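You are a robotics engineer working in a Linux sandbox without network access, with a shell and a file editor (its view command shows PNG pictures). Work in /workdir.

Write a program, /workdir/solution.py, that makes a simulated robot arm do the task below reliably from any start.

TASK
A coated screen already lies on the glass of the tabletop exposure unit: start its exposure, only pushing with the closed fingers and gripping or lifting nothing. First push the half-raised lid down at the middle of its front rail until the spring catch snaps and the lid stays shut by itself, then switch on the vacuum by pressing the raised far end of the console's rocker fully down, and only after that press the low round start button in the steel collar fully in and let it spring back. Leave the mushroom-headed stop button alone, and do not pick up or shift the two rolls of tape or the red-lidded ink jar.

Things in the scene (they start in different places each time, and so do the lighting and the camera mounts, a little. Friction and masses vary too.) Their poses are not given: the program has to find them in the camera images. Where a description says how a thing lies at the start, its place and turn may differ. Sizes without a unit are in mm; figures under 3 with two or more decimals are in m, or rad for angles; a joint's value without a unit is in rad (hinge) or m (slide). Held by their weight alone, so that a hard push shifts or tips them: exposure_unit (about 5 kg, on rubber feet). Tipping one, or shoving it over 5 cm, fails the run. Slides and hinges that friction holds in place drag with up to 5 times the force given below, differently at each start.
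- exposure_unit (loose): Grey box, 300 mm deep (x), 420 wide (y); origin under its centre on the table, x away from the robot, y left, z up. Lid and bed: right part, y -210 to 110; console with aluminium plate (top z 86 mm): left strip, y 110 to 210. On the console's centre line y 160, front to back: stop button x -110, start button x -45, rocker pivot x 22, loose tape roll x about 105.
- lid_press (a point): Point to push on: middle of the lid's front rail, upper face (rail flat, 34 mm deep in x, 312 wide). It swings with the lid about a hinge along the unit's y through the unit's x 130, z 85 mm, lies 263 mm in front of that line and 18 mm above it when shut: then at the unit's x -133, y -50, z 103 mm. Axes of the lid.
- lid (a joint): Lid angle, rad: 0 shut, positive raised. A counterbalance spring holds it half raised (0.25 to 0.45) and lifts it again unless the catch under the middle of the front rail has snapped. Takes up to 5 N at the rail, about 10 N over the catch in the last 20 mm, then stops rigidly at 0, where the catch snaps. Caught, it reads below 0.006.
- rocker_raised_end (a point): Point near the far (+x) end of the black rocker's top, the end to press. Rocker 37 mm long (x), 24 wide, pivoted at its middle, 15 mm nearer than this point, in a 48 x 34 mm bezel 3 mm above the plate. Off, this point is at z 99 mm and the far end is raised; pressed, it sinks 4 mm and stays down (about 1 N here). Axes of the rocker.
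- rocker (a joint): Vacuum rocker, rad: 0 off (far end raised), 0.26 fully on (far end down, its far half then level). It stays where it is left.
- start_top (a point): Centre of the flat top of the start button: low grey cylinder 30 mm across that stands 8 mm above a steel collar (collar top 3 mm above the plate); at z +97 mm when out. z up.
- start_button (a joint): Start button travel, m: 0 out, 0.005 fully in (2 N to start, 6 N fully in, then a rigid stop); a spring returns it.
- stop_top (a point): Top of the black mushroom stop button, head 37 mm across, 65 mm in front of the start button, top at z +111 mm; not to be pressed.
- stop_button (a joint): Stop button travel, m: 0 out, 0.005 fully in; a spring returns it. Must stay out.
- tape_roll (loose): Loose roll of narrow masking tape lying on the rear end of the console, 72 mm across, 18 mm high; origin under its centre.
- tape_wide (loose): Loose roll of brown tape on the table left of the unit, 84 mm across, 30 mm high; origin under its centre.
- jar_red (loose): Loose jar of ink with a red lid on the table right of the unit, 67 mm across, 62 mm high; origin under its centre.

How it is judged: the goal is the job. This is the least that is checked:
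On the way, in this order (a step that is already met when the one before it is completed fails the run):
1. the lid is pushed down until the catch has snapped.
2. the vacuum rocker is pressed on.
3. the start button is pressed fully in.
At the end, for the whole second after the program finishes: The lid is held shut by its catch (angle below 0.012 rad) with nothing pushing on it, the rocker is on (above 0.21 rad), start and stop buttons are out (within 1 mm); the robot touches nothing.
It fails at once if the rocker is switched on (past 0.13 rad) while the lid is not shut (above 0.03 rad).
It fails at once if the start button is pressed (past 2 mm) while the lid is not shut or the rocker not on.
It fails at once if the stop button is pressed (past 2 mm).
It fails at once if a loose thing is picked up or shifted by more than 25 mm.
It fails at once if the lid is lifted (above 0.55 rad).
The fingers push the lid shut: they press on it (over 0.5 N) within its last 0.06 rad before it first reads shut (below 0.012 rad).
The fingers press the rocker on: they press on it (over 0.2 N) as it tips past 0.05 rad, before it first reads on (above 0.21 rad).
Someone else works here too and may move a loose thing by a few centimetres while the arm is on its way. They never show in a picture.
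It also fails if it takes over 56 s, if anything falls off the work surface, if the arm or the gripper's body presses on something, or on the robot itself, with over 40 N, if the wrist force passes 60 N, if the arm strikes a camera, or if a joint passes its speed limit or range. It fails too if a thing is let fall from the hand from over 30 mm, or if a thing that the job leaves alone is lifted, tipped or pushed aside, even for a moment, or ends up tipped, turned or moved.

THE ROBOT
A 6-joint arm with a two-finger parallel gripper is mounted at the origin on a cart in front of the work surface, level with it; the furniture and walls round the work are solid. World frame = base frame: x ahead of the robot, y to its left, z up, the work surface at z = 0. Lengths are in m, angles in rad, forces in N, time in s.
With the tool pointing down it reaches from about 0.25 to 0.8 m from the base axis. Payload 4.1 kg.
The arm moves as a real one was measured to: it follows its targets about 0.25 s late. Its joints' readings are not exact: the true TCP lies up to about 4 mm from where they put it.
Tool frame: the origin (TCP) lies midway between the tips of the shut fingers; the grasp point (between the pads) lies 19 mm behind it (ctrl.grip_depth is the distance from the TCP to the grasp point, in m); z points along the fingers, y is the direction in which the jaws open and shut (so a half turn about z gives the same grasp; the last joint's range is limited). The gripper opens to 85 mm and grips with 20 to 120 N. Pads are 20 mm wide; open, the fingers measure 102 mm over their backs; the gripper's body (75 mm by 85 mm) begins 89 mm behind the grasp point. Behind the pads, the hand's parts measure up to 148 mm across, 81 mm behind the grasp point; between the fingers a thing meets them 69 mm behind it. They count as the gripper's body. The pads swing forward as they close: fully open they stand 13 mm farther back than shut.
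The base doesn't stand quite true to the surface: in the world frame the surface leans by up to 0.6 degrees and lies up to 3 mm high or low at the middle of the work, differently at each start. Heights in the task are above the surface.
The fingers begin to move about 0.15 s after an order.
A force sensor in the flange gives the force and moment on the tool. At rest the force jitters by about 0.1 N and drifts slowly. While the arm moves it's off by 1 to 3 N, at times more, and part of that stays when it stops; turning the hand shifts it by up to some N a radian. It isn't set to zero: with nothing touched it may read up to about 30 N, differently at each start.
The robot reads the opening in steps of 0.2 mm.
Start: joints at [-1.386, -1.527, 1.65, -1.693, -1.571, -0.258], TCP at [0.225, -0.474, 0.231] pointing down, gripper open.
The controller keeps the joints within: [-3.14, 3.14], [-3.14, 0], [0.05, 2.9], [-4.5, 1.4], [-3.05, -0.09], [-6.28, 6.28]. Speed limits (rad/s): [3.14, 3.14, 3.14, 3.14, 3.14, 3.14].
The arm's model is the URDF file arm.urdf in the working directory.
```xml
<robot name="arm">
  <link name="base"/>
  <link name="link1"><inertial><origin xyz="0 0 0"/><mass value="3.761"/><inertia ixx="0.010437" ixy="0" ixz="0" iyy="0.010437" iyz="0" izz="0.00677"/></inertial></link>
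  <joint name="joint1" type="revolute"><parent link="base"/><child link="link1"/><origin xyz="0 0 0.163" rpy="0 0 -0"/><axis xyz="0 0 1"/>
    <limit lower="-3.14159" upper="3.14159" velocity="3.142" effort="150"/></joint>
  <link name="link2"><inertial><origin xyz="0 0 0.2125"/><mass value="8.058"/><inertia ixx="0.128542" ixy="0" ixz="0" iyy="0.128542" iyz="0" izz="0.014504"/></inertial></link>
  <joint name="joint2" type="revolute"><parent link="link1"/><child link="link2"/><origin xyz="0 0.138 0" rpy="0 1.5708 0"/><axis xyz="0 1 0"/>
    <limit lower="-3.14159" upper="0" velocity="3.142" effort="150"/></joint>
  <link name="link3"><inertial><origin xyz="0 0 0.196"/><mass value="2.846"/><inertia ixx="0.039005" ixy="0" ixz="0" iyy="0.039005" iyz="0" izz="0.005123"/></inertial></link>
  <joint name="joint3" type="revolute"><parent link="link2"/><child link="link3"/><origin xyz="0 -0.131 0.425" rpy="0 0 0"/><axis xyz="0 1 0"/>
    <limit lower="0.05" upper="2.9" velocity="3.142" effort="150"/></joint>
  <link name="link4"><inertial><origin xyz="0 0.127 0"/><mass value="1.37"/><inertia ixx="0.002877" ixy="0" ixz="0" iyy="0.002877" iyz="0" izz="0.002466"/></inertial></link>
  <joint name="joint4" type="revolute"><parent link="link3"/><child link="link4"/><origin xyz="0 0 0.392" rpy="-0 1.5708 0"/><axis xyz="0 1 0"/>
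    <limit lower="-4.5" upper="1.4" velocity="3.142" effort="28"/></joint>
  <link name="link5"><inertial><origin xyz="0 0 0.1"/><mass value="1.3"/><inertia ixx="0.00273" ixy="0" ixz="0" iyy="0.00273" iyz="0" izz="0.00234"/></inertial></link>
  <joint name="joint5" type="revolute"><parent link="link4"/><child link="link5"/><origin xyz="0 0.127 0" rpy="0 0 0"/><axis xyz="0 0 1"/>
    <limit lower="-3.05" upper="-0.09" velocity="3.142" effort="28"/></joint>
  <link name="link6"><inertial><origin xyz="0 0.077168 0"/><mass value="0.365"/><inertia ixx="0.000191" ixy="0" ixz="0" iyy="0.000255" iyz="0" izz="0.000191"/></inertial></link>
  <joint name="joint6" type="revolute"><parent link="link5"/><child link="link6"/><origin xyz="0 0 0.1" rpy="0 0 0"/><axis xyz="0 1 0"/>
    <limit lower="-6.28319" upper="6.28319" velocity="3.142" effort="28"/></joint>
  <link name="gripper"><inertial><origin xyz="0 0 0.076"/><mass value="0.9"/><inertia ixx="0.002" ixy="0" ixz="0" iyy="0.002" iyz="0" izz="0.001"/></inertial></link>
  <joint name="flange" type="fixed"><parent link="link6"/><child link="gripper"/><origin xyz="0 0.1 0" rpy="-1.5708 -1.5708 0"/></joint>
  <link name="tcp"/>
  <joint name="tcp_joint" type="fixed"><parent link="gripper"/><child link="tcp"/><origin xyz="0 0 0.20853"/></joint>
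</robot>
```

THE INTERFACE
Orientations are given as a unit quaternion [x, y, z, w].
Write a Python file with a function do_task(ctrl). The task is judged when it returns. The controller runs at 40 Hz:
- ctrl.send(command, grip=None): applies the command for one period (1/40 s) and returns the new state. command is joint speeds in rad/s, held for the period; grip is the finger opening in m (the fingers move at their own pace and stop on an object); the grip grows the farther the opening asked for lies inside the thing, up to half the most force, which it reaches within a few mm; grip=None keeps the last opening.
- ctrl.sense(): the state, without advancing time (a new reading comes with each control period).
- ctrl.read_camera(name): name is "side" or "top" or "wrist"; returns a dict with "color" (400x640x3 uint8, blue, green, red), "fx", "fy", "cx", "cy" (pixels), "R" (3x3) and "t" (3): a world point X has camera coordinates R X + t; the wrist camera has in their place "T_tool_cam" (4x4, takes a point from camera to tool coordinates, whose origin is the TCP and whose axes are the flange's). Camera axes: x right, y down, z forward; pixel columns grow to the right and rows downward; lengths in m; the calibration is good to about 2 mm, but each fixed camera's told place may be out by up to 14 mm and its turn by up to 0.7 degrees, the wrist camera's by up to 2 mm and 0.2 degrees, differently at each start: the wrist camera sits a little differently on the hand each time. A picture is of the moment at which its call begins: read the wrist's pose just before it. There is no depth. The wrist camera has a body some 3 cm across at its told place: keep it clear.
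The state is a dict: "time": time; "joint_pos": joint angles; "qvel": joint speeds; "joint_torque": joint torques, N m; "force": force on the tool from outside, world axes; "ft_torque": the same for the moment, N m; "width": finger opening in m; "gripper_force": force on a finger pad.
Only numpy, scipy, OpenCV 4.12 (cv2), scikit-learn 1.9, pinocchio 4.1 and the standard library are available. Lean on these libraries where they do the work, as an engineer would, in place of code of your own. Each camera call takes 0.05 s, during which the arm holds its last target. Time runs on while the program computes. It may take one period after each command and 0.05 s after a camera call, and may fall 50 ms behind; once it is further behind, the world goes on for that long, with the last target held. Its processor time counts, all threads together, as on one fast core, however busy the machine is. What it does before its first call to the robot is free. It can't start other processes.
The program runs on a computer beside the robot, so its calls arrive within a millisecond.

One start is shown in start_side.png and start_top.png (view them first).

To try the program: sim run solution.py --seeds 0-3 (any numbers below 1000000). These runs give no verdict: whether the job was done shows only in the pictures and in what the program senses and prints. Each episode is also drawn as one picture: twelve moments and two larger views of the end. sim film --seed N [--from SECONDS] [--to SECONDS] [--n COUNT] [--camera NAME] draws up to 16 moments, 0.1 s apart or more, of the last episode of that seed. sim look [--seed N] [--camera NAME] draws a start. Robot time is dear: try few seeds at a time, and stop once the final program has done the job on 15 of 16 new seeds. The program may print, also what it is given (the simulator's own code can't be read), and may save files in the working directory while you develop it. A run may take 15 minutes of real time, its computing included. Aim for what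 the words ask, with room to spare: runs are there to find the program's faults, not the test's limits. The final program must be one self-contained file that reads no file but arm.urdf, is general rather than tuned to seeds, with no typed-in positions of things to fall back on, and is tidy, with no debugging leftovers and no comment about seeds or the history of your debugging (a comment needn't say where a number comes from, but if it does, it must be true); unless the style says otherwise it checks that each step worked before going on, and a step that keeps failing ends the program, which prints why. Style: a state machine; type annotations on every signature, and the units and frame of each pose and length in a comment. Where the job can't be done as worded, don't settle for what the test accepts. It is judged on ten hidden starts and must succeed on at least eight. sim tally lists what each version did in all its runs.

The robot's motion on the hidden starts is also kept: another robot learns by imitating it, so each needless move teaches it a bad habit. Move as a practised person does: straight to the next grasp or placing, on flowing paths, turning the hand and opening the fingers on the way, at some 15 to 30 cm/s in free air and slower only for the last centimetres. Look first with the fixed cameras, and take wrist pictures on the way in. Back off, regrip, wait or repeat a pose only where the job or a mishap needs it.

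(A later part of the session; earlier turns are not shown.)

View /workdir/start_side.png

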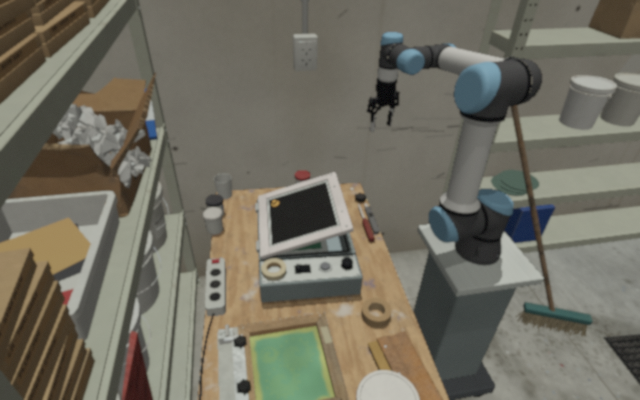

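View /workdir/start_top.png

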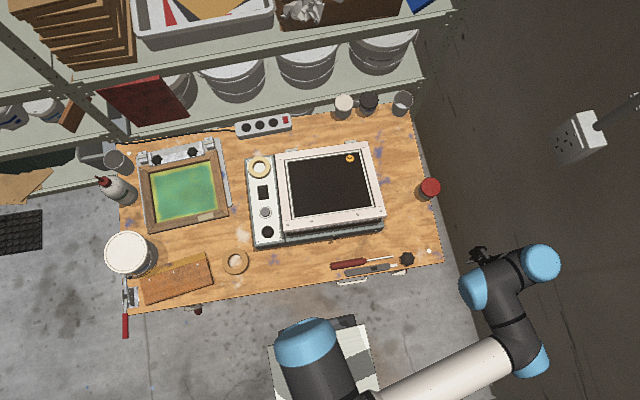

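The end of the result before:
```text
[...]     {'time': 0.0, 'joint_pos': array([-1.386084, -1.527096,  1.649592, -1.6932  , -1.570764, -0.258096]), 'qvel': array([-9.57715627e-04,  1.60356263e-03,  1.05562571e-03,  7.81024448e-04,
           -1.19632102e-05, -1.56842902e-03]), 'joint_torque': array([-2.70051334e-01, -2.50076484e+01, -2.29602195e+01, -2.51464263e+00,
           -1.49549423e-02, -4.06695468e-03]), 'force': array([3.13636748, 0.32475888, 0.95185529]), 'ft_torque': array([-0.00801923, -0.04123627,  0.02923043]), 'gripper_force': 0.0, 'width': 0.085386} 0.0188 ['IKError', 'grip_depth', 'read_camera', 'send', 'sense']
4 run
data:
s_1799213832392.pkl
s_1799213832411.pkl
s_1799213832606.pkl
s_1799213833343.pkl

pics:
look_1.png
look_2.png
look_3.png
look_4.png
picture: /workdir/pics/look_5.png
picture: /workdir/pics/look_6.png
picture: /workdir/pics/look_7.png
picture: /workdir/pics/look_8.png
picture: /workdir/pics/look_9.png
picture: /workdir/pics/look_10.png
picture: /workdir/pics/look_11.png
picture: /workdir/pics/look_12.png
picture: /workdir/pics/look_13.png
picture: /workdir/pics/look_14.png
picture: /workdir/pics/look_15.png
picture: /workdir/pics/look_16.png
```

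```bash
cd /workdir; cat > dev/m.py <<'E'
import cv2,numpy as np,glob,pickle
ims=[cv2.resize(cv2.imread(f'pics/look_{i}.png')[90:310,190:460],None,fx=1.6,fy=1.6,interpolation=cv2.INTER_CUBIC) for i in range(5,17)]
cv2.imwrite('dev/a.png',np.vstack([np.hstack(ims[i:i+4]) for i in (0,4,8)]))
out=[]
for f in sorted(glob.glob('data/s_*'))[:4]:
    d=pickle.load(open(f,'rb')); c=d['top']
    K=np.array([[c['fx'],0,c['cx']],[0,c['fy'],c['cy']],[0,0,1]])
    R=np.array(c['R']);t=np.array(c['t'])
    s=.001
    A=np.array([[0,-s,.85],[-s,0,.4],[0,0,.09],[0,0,1]])
    H=K@np.c_[R,t]@A
    out.append(cv2.warpPerspective(c['color'],H,(800,600),flags=cv2.WARP_INVERSE_MAP|cv2.INTER_CUBIC))
cv2.imwrite('dev/b.png',np.vstack([np.hstack(out[:2]),np.hstack(out[2:])]))
cv2.imwrite('dev/c.png',d['wrist']['color'])
E
python dev/m.py
```

View /workdir/dev/a.png

View /workdir/dev/b.png

View /workdir/dev/c.png

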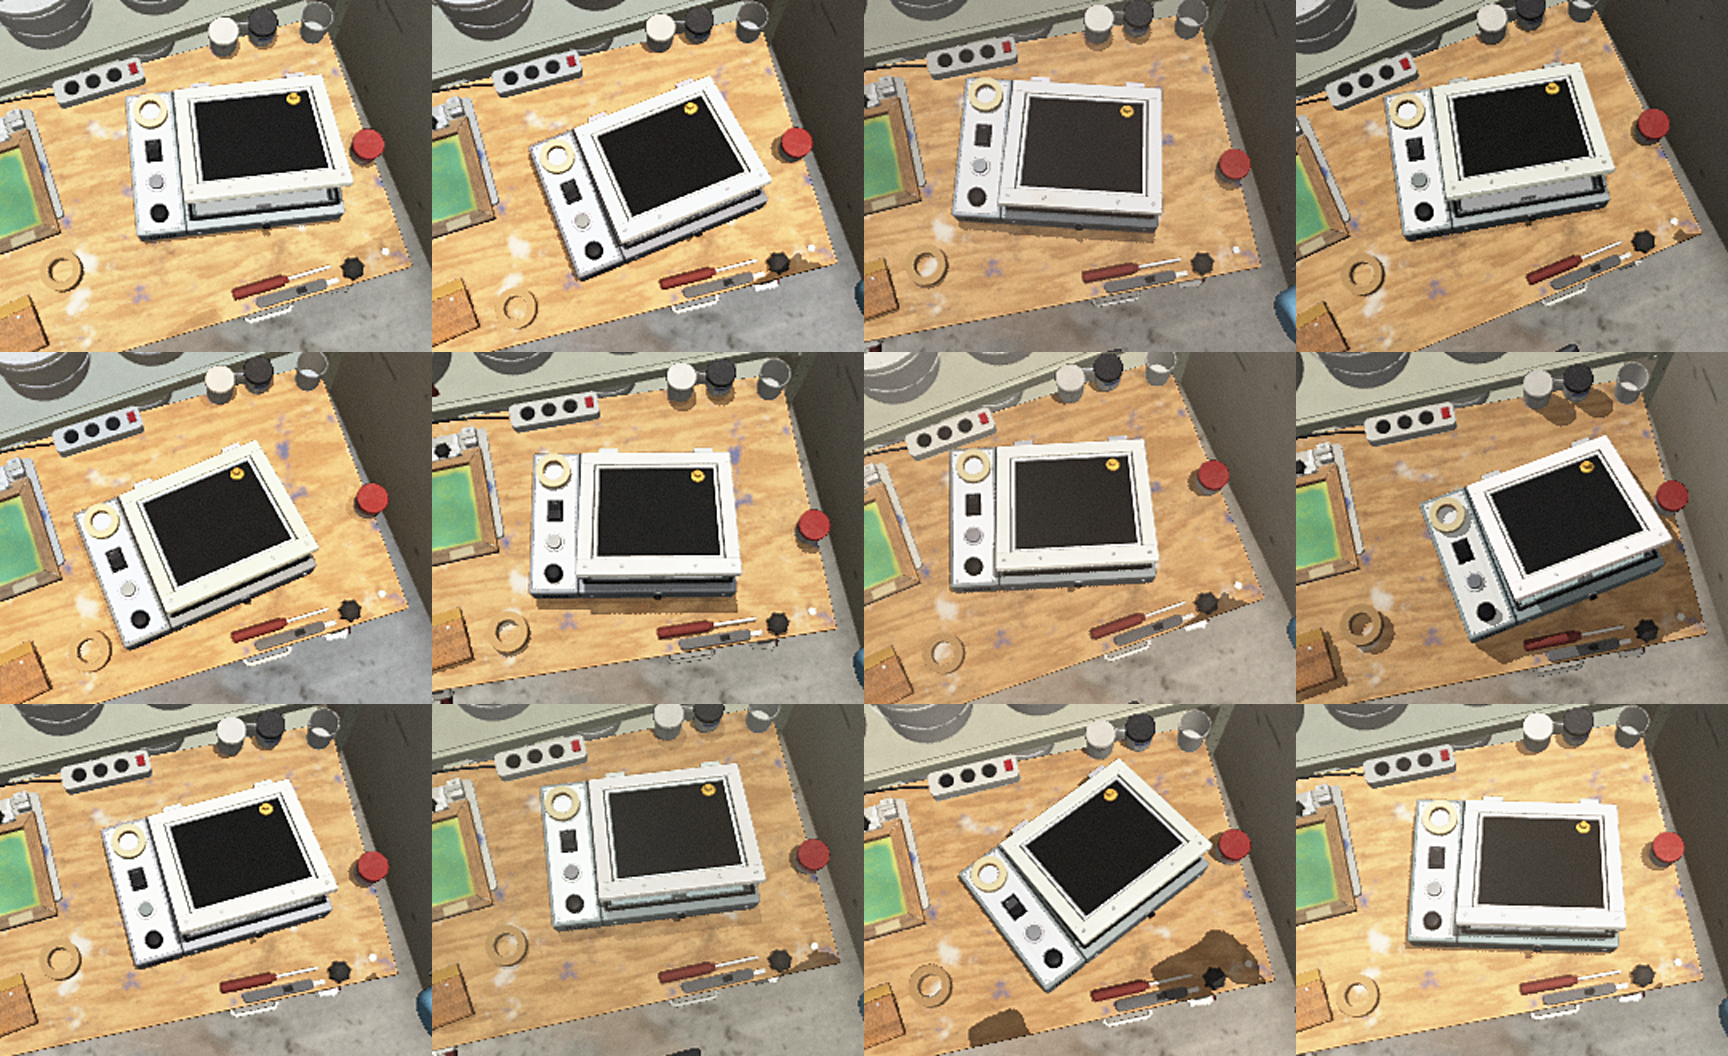

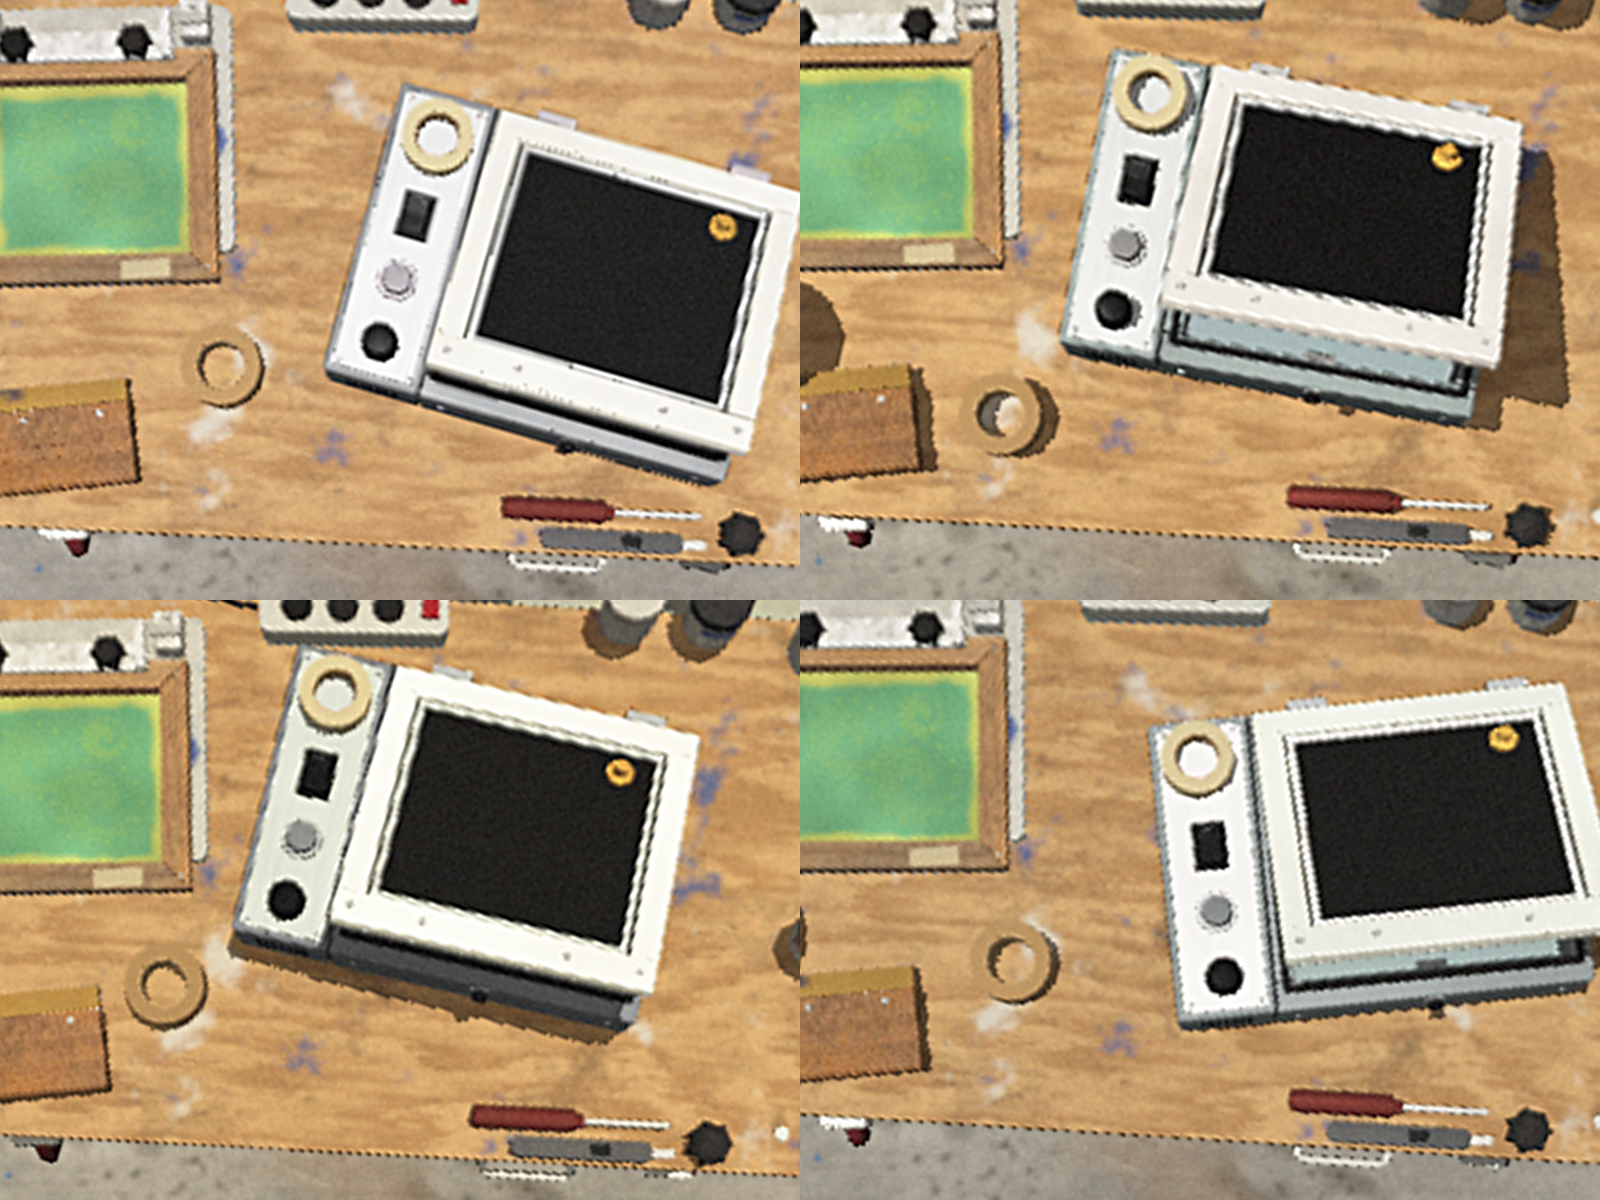

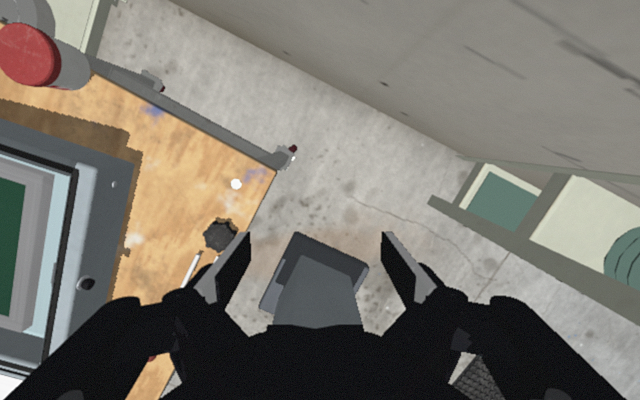

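```bash
cd /workdir; cat > dev/cap1.py <<'E'
import pickle, time, numpy as np, cv2, pinocchio as pin
M=pin.buildModelFromUrdf('arm.urdf'); D=M.createData(); F=M.getFrameId('tcp')
def fk(q):
    pin.framesForwardKinematics(M,D,q); return D.oMf[F].copy()
def ik(q,p,yaw):
    R=pin.rpy.rpyToMatrix(np.pi,0,yaw); q=q.copy()
    for _ in range(4):
        T=fk(q); e=np.r_[p-T.translation,pin.log3(R@T.rotation.T)]
        q+=np.linalg.solve(pin.computeFrameJacobian(M,D,q,F,pin.LOCAL_WORLD_ALIGNED),e)
    return q
def find(c):
    K=np.array([[c['fx'],0,c['cx']],[0,c['fy'],c['cy']],[0,0,1]]);s=.002
    A=np.array([[0,-s,.85],[-s,0,.5],[0,0,.1],[0,0,1]])
    im=cv2.warpPerspective(c['color'],K@np.c_[c['R'],c['t']]@A,(500,300),flags=cv2.WARP_INVERSE_MAP|1)
    m=cv2.morphologyEx((im.max(2)<80).astype(np.uint8),cv2.MORPH_OPEN,np.ones((5,5)))
    n,l,st,ce=cv2.connectedComponentsWithStats(m)
    P=(A@np.c_[ce,np.ones(n)].T).T[:,:2]; a=st[:,4]*4; best=None
    for i in range(1,n):
      for j in range(1,n):
        for k in range(1,n):
          if i!=j and 700<a[i]<2000 and 900<a[j]<2500 and a[k]>25000:
            d=P[j]-P[i]; u=d/np.linalg.norm(d); v=np.array([-u[1],u[0]])
            o=P[j]-.022*u-.16*v
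            e=abs(np.linalg.norm(d)-.132)*3+np.linalg.norm(P[k]-(o+.015*u-.05*v))
            if best is None or e<best[0]: best=(e,o,np.arctan2(u[1],u[0]))
    return best
def do_task(ctrl):
    s=ctrl.sense(); d={'top':ctrl.read_camera('top'),'side':ctrl.read_camera('side'),'w':[],'log':[]}
    e,o,yaw=find(d['top']); print(e,o,yaw)
    q=s['joint_pos'].copy(); T=fk(q); p=T.translation.copy(); y=np.arctan2(T.rotation[1,0],T.rotation[0,0]); print(y)
    Rz=pin.rpy.rpyToMatrix(0,0,yaw); W=lambda *a: np.r_[o,0]+Rz@np.array(a)
    def send(v):
        s=ctrl.send(v,0.); d['log'].append((s['time'],q.copy(),s['joint_pos'],s['qvel'],s['force'],s['width']))
    def shot():
        s=ctrl.sense(); c=ctrl.read_camera('wrist'); c['q']=s['joint_pos']; c['time']=s['time']; d['w'].append(c)
    def go(p1,y1,T,every=0):
        nonlocal p,y,q
        n=int(T*40)
        for i in range(1,n+1):
            u=i/n; u=u**3*(10-15*u+6*u*u)
            qn=ik(q,p+(p1-p)*u,y+(y1-y)*u); v=(qn-q)*40; q=qn; send(v)
            if every and i%every==0: shot()
        p,y=p1,y1
    def rest():
        for i in range(24): send(np.zeros(6))
        shot()
    go(p+[0,0,.06],y,.6)
    go(W(-.11,-.05,.28),yaw,2.5,20); rest()
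    go(W(-.11,.06,.28),yaw,1); rest()
    go(W(.03,.16,.28),yaw,1); rest()
    go(W(-.03,.165,.17),yaw,1); rest()
    d['top2']=ctrl.read_camera('top');d['o']=o;d['yaw']=yaw
    pickle.dump(d,open('data/c_%d.pkl'%int(time.time()*1000),'wb'))
E
python - <<'E'
import sys; sys.path.insert(0,'dev')
from cap1 import *
import glob
for f in sorted(glob.glob('data/s_*')): print(find(pickle.load(open(f,'rb'))['top']))
E
sim run dev/cap1.py --seeds 0-1
```

```text
(np.float64(0.23013549086128424), array([ 0.4711462 , -0.37717061]), np.float64(1.46192683880956))
(np.float64(0.01679472334960351), array([ 0.61604246, -0.09209083]), np.float64(-0.18218297081566392))
(np.float64(0.015318252900526071), array([ 0.61266002, -0.06789294]), np.float64(-0.23991083182342657))
(np.float64(0.016793922635862397), array([ 0.59630553, -0.17170771]), np.float64(0.10371165154549572))
seed 0: ran (10.4 s)
  peaks (forces smoothed over 0.04 s; joint_speed as a share of its limit): {'wrist_N': 0.93, 'joint_speed': 0.22}
  printed:
    0.016793922635862397 [ 0.59630553 -0.17170771] 0.10371165154549572
    -1.1279603240697258
seed 1: ran (10.4 s)
  peaks (forces smoothed over 0.04 s; joint_speed as a share of its limit): {'wrist_N': 0.95, 'joint_speed': 0.27}
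  printed:
    0.015318252900526071 [ 0.61266002 -0.06789294] -0.23991083182342657
    -1.1280083253252504
seed 0 drawn, picture: /workdir/pics/film_6_0.png
seed 1 drawn, picture: /workdir/pics/film_6_1.png
2 run
```

```bash
cd /workdir; cat > dev/m.py <<'E'
import cv2,numpy as np,glob,pickle
for k,f in enumerate(sorted(glob.glob('data/c_*'))):
    d=pickle.load(open(f,'rb')); w=[c['color'] for c in d['w']]
    cv2.imwrite(f'dev/w{k}.png',np.vstack([np.hstack(w[i:i+3]) for i in (0,3,6)]))
L=d['log']; t=np.array([l[0] for l in L]); qc=np.array([l[1] for l in L]); q=np.array([l[2] for l in L])
print(np.round(np.diff(t),3)[:70])
print(np.round((qc-q)[-1],5))
for i in range(0,60,2): print(round(t[i],3),np.round(qc[i,2],4),np.round(q[i,2],4),np.round(L[i][4],1),round(L[i][5],4))
from scipy.optimize import least_squares
tt=np.arange(0,t[-1],.001)
# target as function of time
tk=np.r_[0,np.c_[t-.025,t].ravel()]; 
from scipy.signal import lfilter
for j in range(6):
  qk=np.r_[qc[0,j],np.c_[np.r_[qc[0,j],qc[:-1,j]],qc[:,j]].ravel()]
  def r(x):
    u=np.interp(tt-x[0],tk,qk)-qk[0]
    for tau in x[1:3]:
        a=np.exp(-.001/abs(tau)); u=lfilter([1-a],[1,-a],u)
    return np.interp(t,tt,u)+qk[0]-q[:,j]
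  s=least_squares(r,[.1,.1,.03]); print(j,s.x,np.abs(s.fun).max())
E
python dev/m.py; python -c "import matplotlib"
```

View /workdir/dev/w0.png

View /workdir/pics/film_6_0.png

```text
[0.025 0.025 0.025 0.025 0.025 0.025 0.025 0.025 0.025 0.025 0.025 0.025
 0.025 0.025 0.025 0.025 0.025 0.025 0.025 0.025 0.025 0.025 0.025 0.025
 0.025 0.025 0.025 0.025 0.025 0.025 0.025 0.025 0.025 0.025 0.025 0.025
 0.025 0.025 0.025 0.025 0.025 0.025 0.025 0.075 0.025 0.025 0.025 0.025
 0.025 0.025 0.025 0.025 0.025 0.025 0.025 0.025 0.025 0.025 0.025 0.025
 0.025 0.025 0.025 0.075 0.025 0.025 0.025 0.025 0.025 0.025]
[-6.0e-05 -1.1e-04  5.6e-04 -3.7e-04 -2.0e-05 -7.0e-05]
0.125 1.6497 1.6496 [  3.8   6.2 -10.4] 0.0854
0.175 1.6476 1.6496 [  3.7   6.5 -10.5] 0.0854
0.225 1.641 1.6496 [  3.9   6.3 -10.9] 0.0854
0.275 1.6288 1.649 [  3.8   5.8 -11. ] 0.083
0.325 1.6116 1.6471 [  3.4   5.8 -10.8] 0.0758
0.375 1.5905 1.6428 [  2.8   6.8 -10.6] 0.0683
0.425 1.5677 1.6354 [  2.7   6.2 -11.3] 0.0608
0.475 1.5457 1.6246 [  4.    6.1 -13. ] 0.0533
0.525 1.5269 1.6107 [  3.2   6.5 -13. ] 0.0458
0.575 1.5133 1.5944 [  2.5   7.9 -13.2] 0.0383
0.625 1.5057 1.5772 [  2.6   6.5 -11.3] 0.0308
0.675 1.5033 1.5604 [  1.8   7.  -10.5] 0.0233
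0.725 1.5032 1.5455 [  2.9   5.8 -10.9] 0.0158
0.775 1.5033 1.5334 [ 2.   6.9 -9.9] 0.0081
0.825 1.5035 1.5244 [  2.9   6.5 -10. ] 0.0011
0.875 1.5041 1.5178 [  3.5   6.5 -10.5] 0.0
0.925 1.505 1.5133 [  3.6   6.2 -11.3] 0.0
0.975 1.5064 1.5103 [  3.4   6.4 -11.1] 0.0
1.025 1.5083 1.5084 [  4.9   6.9 -11.2] 0.0
1.075 1.5107 1.5076 [  3.1   6.5 -10.8] 0.0
1.125 1.5137 1.5075 [  3.1   6.5 -11.1] 0.0
1.175 1.5171 1.5081 [  3.2   5.6 -10.9] 0.0
1.275 1.5211 1.5112 [  2.7   6.  -10. ] 0.0
1.325 1.5254 1.5131 [  2.    6.5 -10.8] 0.0
1.375 1.53 1.5152 [  2.4   7.1 -11.9] 0.0
1.425 1.5349 1.5178 [  2.6   6.5 -12. ] 0.0
1.475 1.5399 1.5209 [  2.    6.4 -10.8] 0.0
1.525 1.5449 1.5245 [  1.3   6.6 -10. ] 0.0
1.575 1.5497 1.5284 [  1.3   6.7 -10.7] 0.0
1.625 1.5543 1.5326 [ 2.2  7.4 -9.5] 0.0
0 [0.04743706 0.12104209 0.07079553] 0.00011426503807238086
1 [0.04759416 0.12198158 0.06973845] 0.0002110710240383895
2 [0.04738931 0.12469774 0.06730267] 0.00021683348849954598
3 [0.04121884 0.1227948  0.07532909] 0.0001200564413803562
4 [0.1  0.1  0.03] 0.00015071505199881763
5 [0.04339385 0.12424412 0.07173674] 0.00011918804237087688
Traceback (most recent call last):
  File "<string>", line 1, in <module>
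    import matplotlib
ModuleNotFoundError: No module named 'matplotlib'
```

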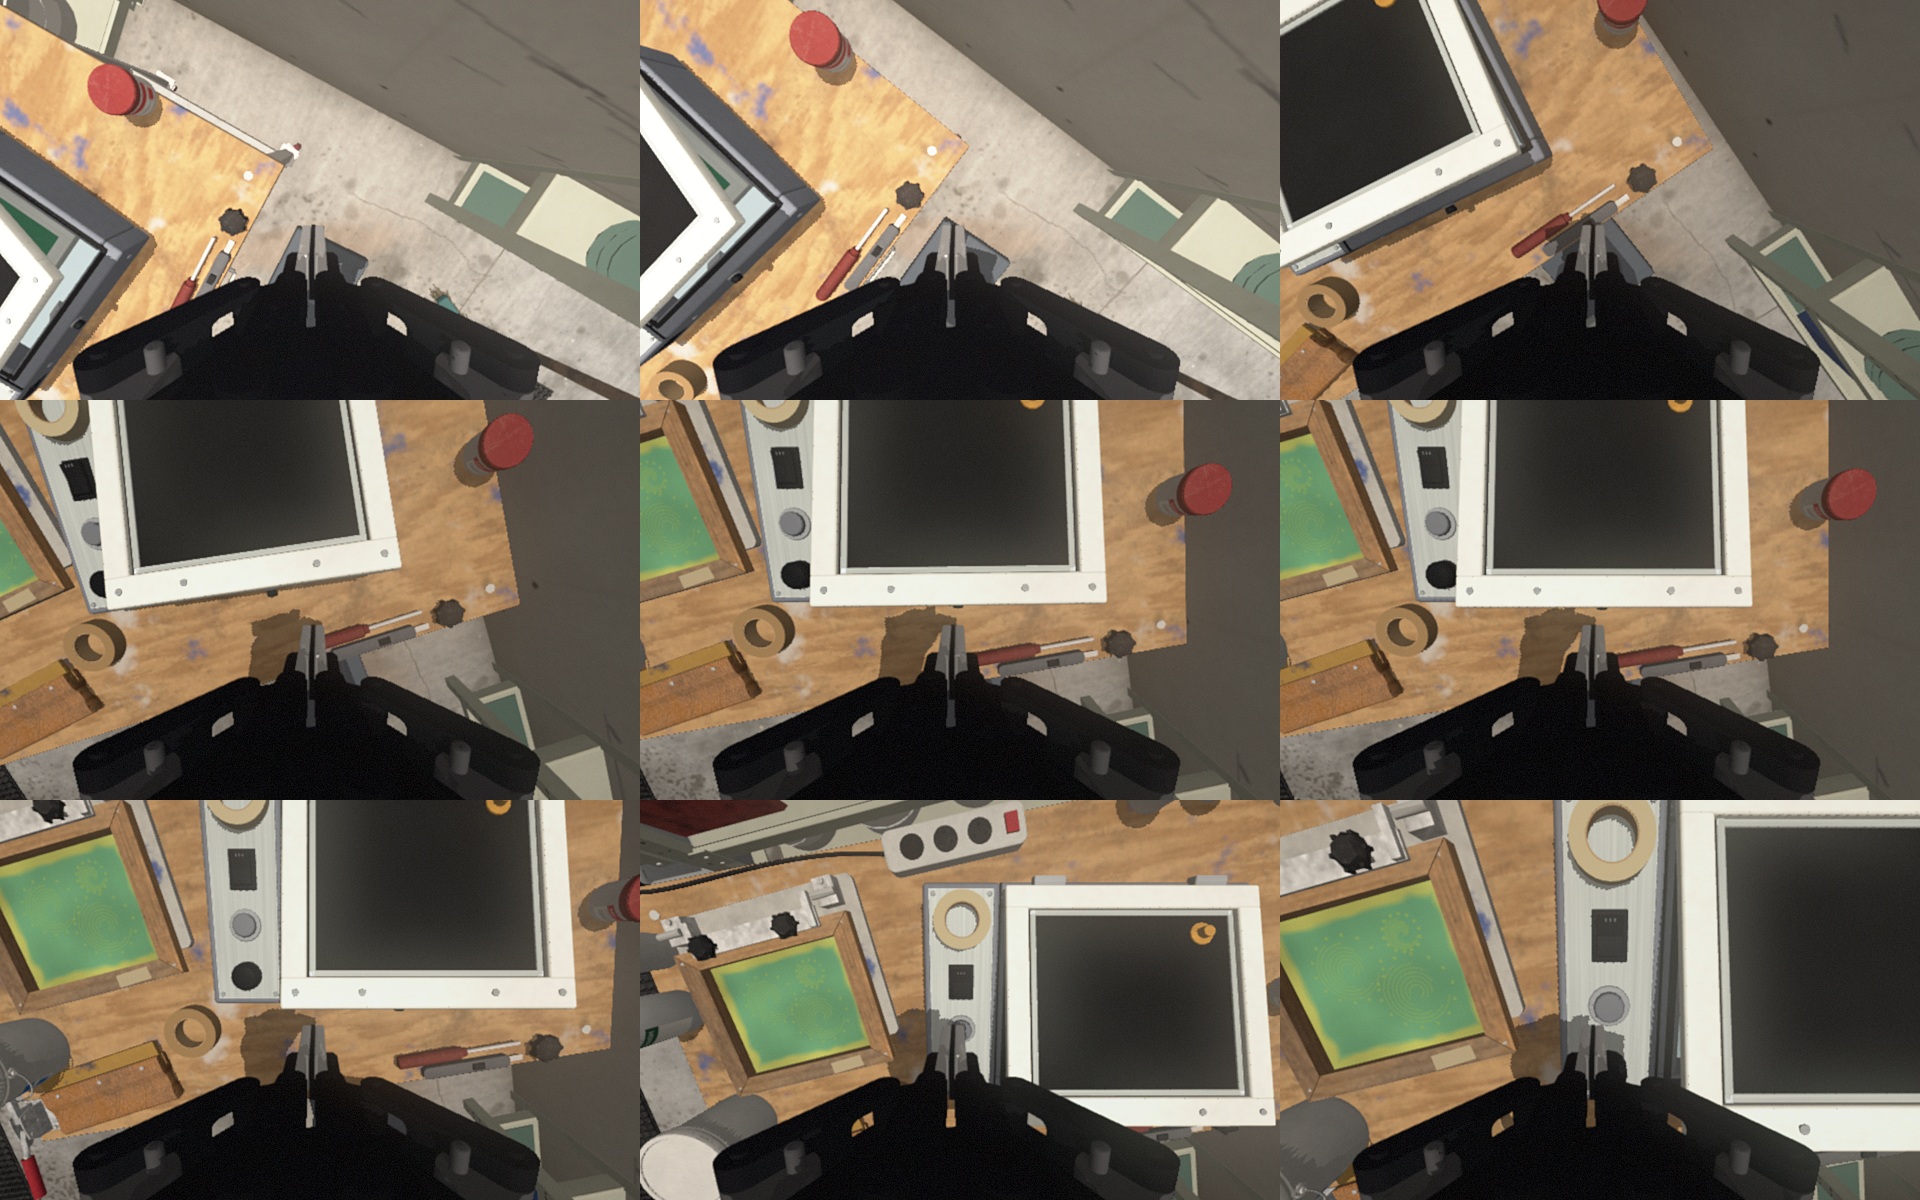

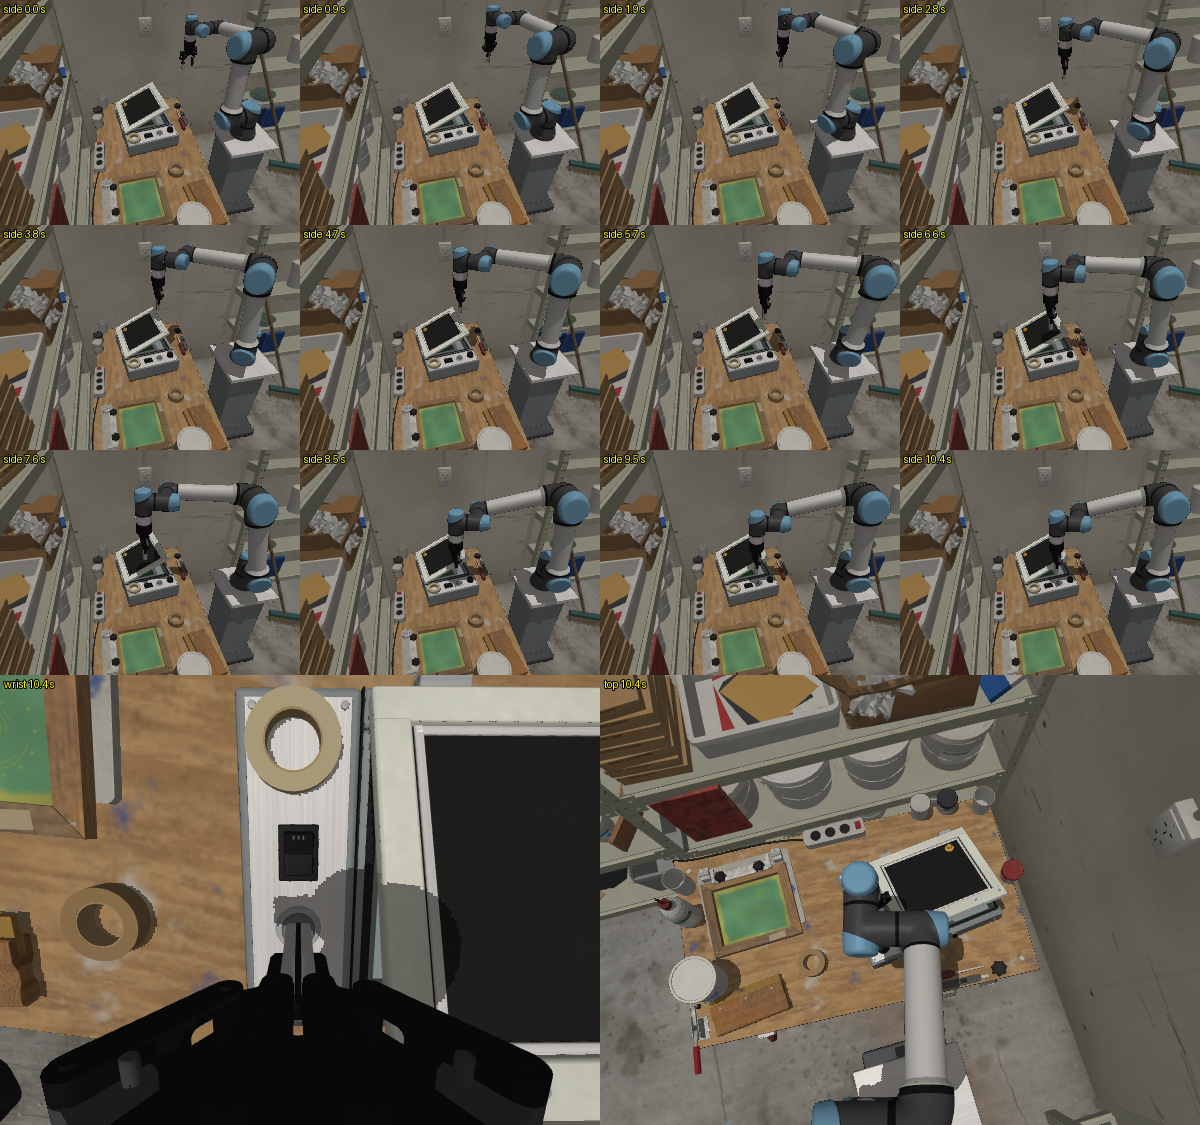

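```bash
cd /workdir; cat > dev/m.py <<'E'
import cv2,numpy as np,glob,pickle
o=[]
for k,f in enumerate(sorted(glob.glob('data/c_*'))):
    d=pickle.load(open(f,'rb')); w=[c['color'] for c in d['w']]
    z=lambda a,s:cv2.resize(a,None,fx=s,fy=s,interpolation=cv2.INTER_CUBIC)
    o.append(np.hstack([z(w[6][:240,190:600],3),z(w[8][60:240,260:420],4)]))
cv2.imwrite('dev/a.png',np.vstack(o))
E
python dev/m.py
```

View /workdir/dev/a.png

View /workdir/dev/w1.png

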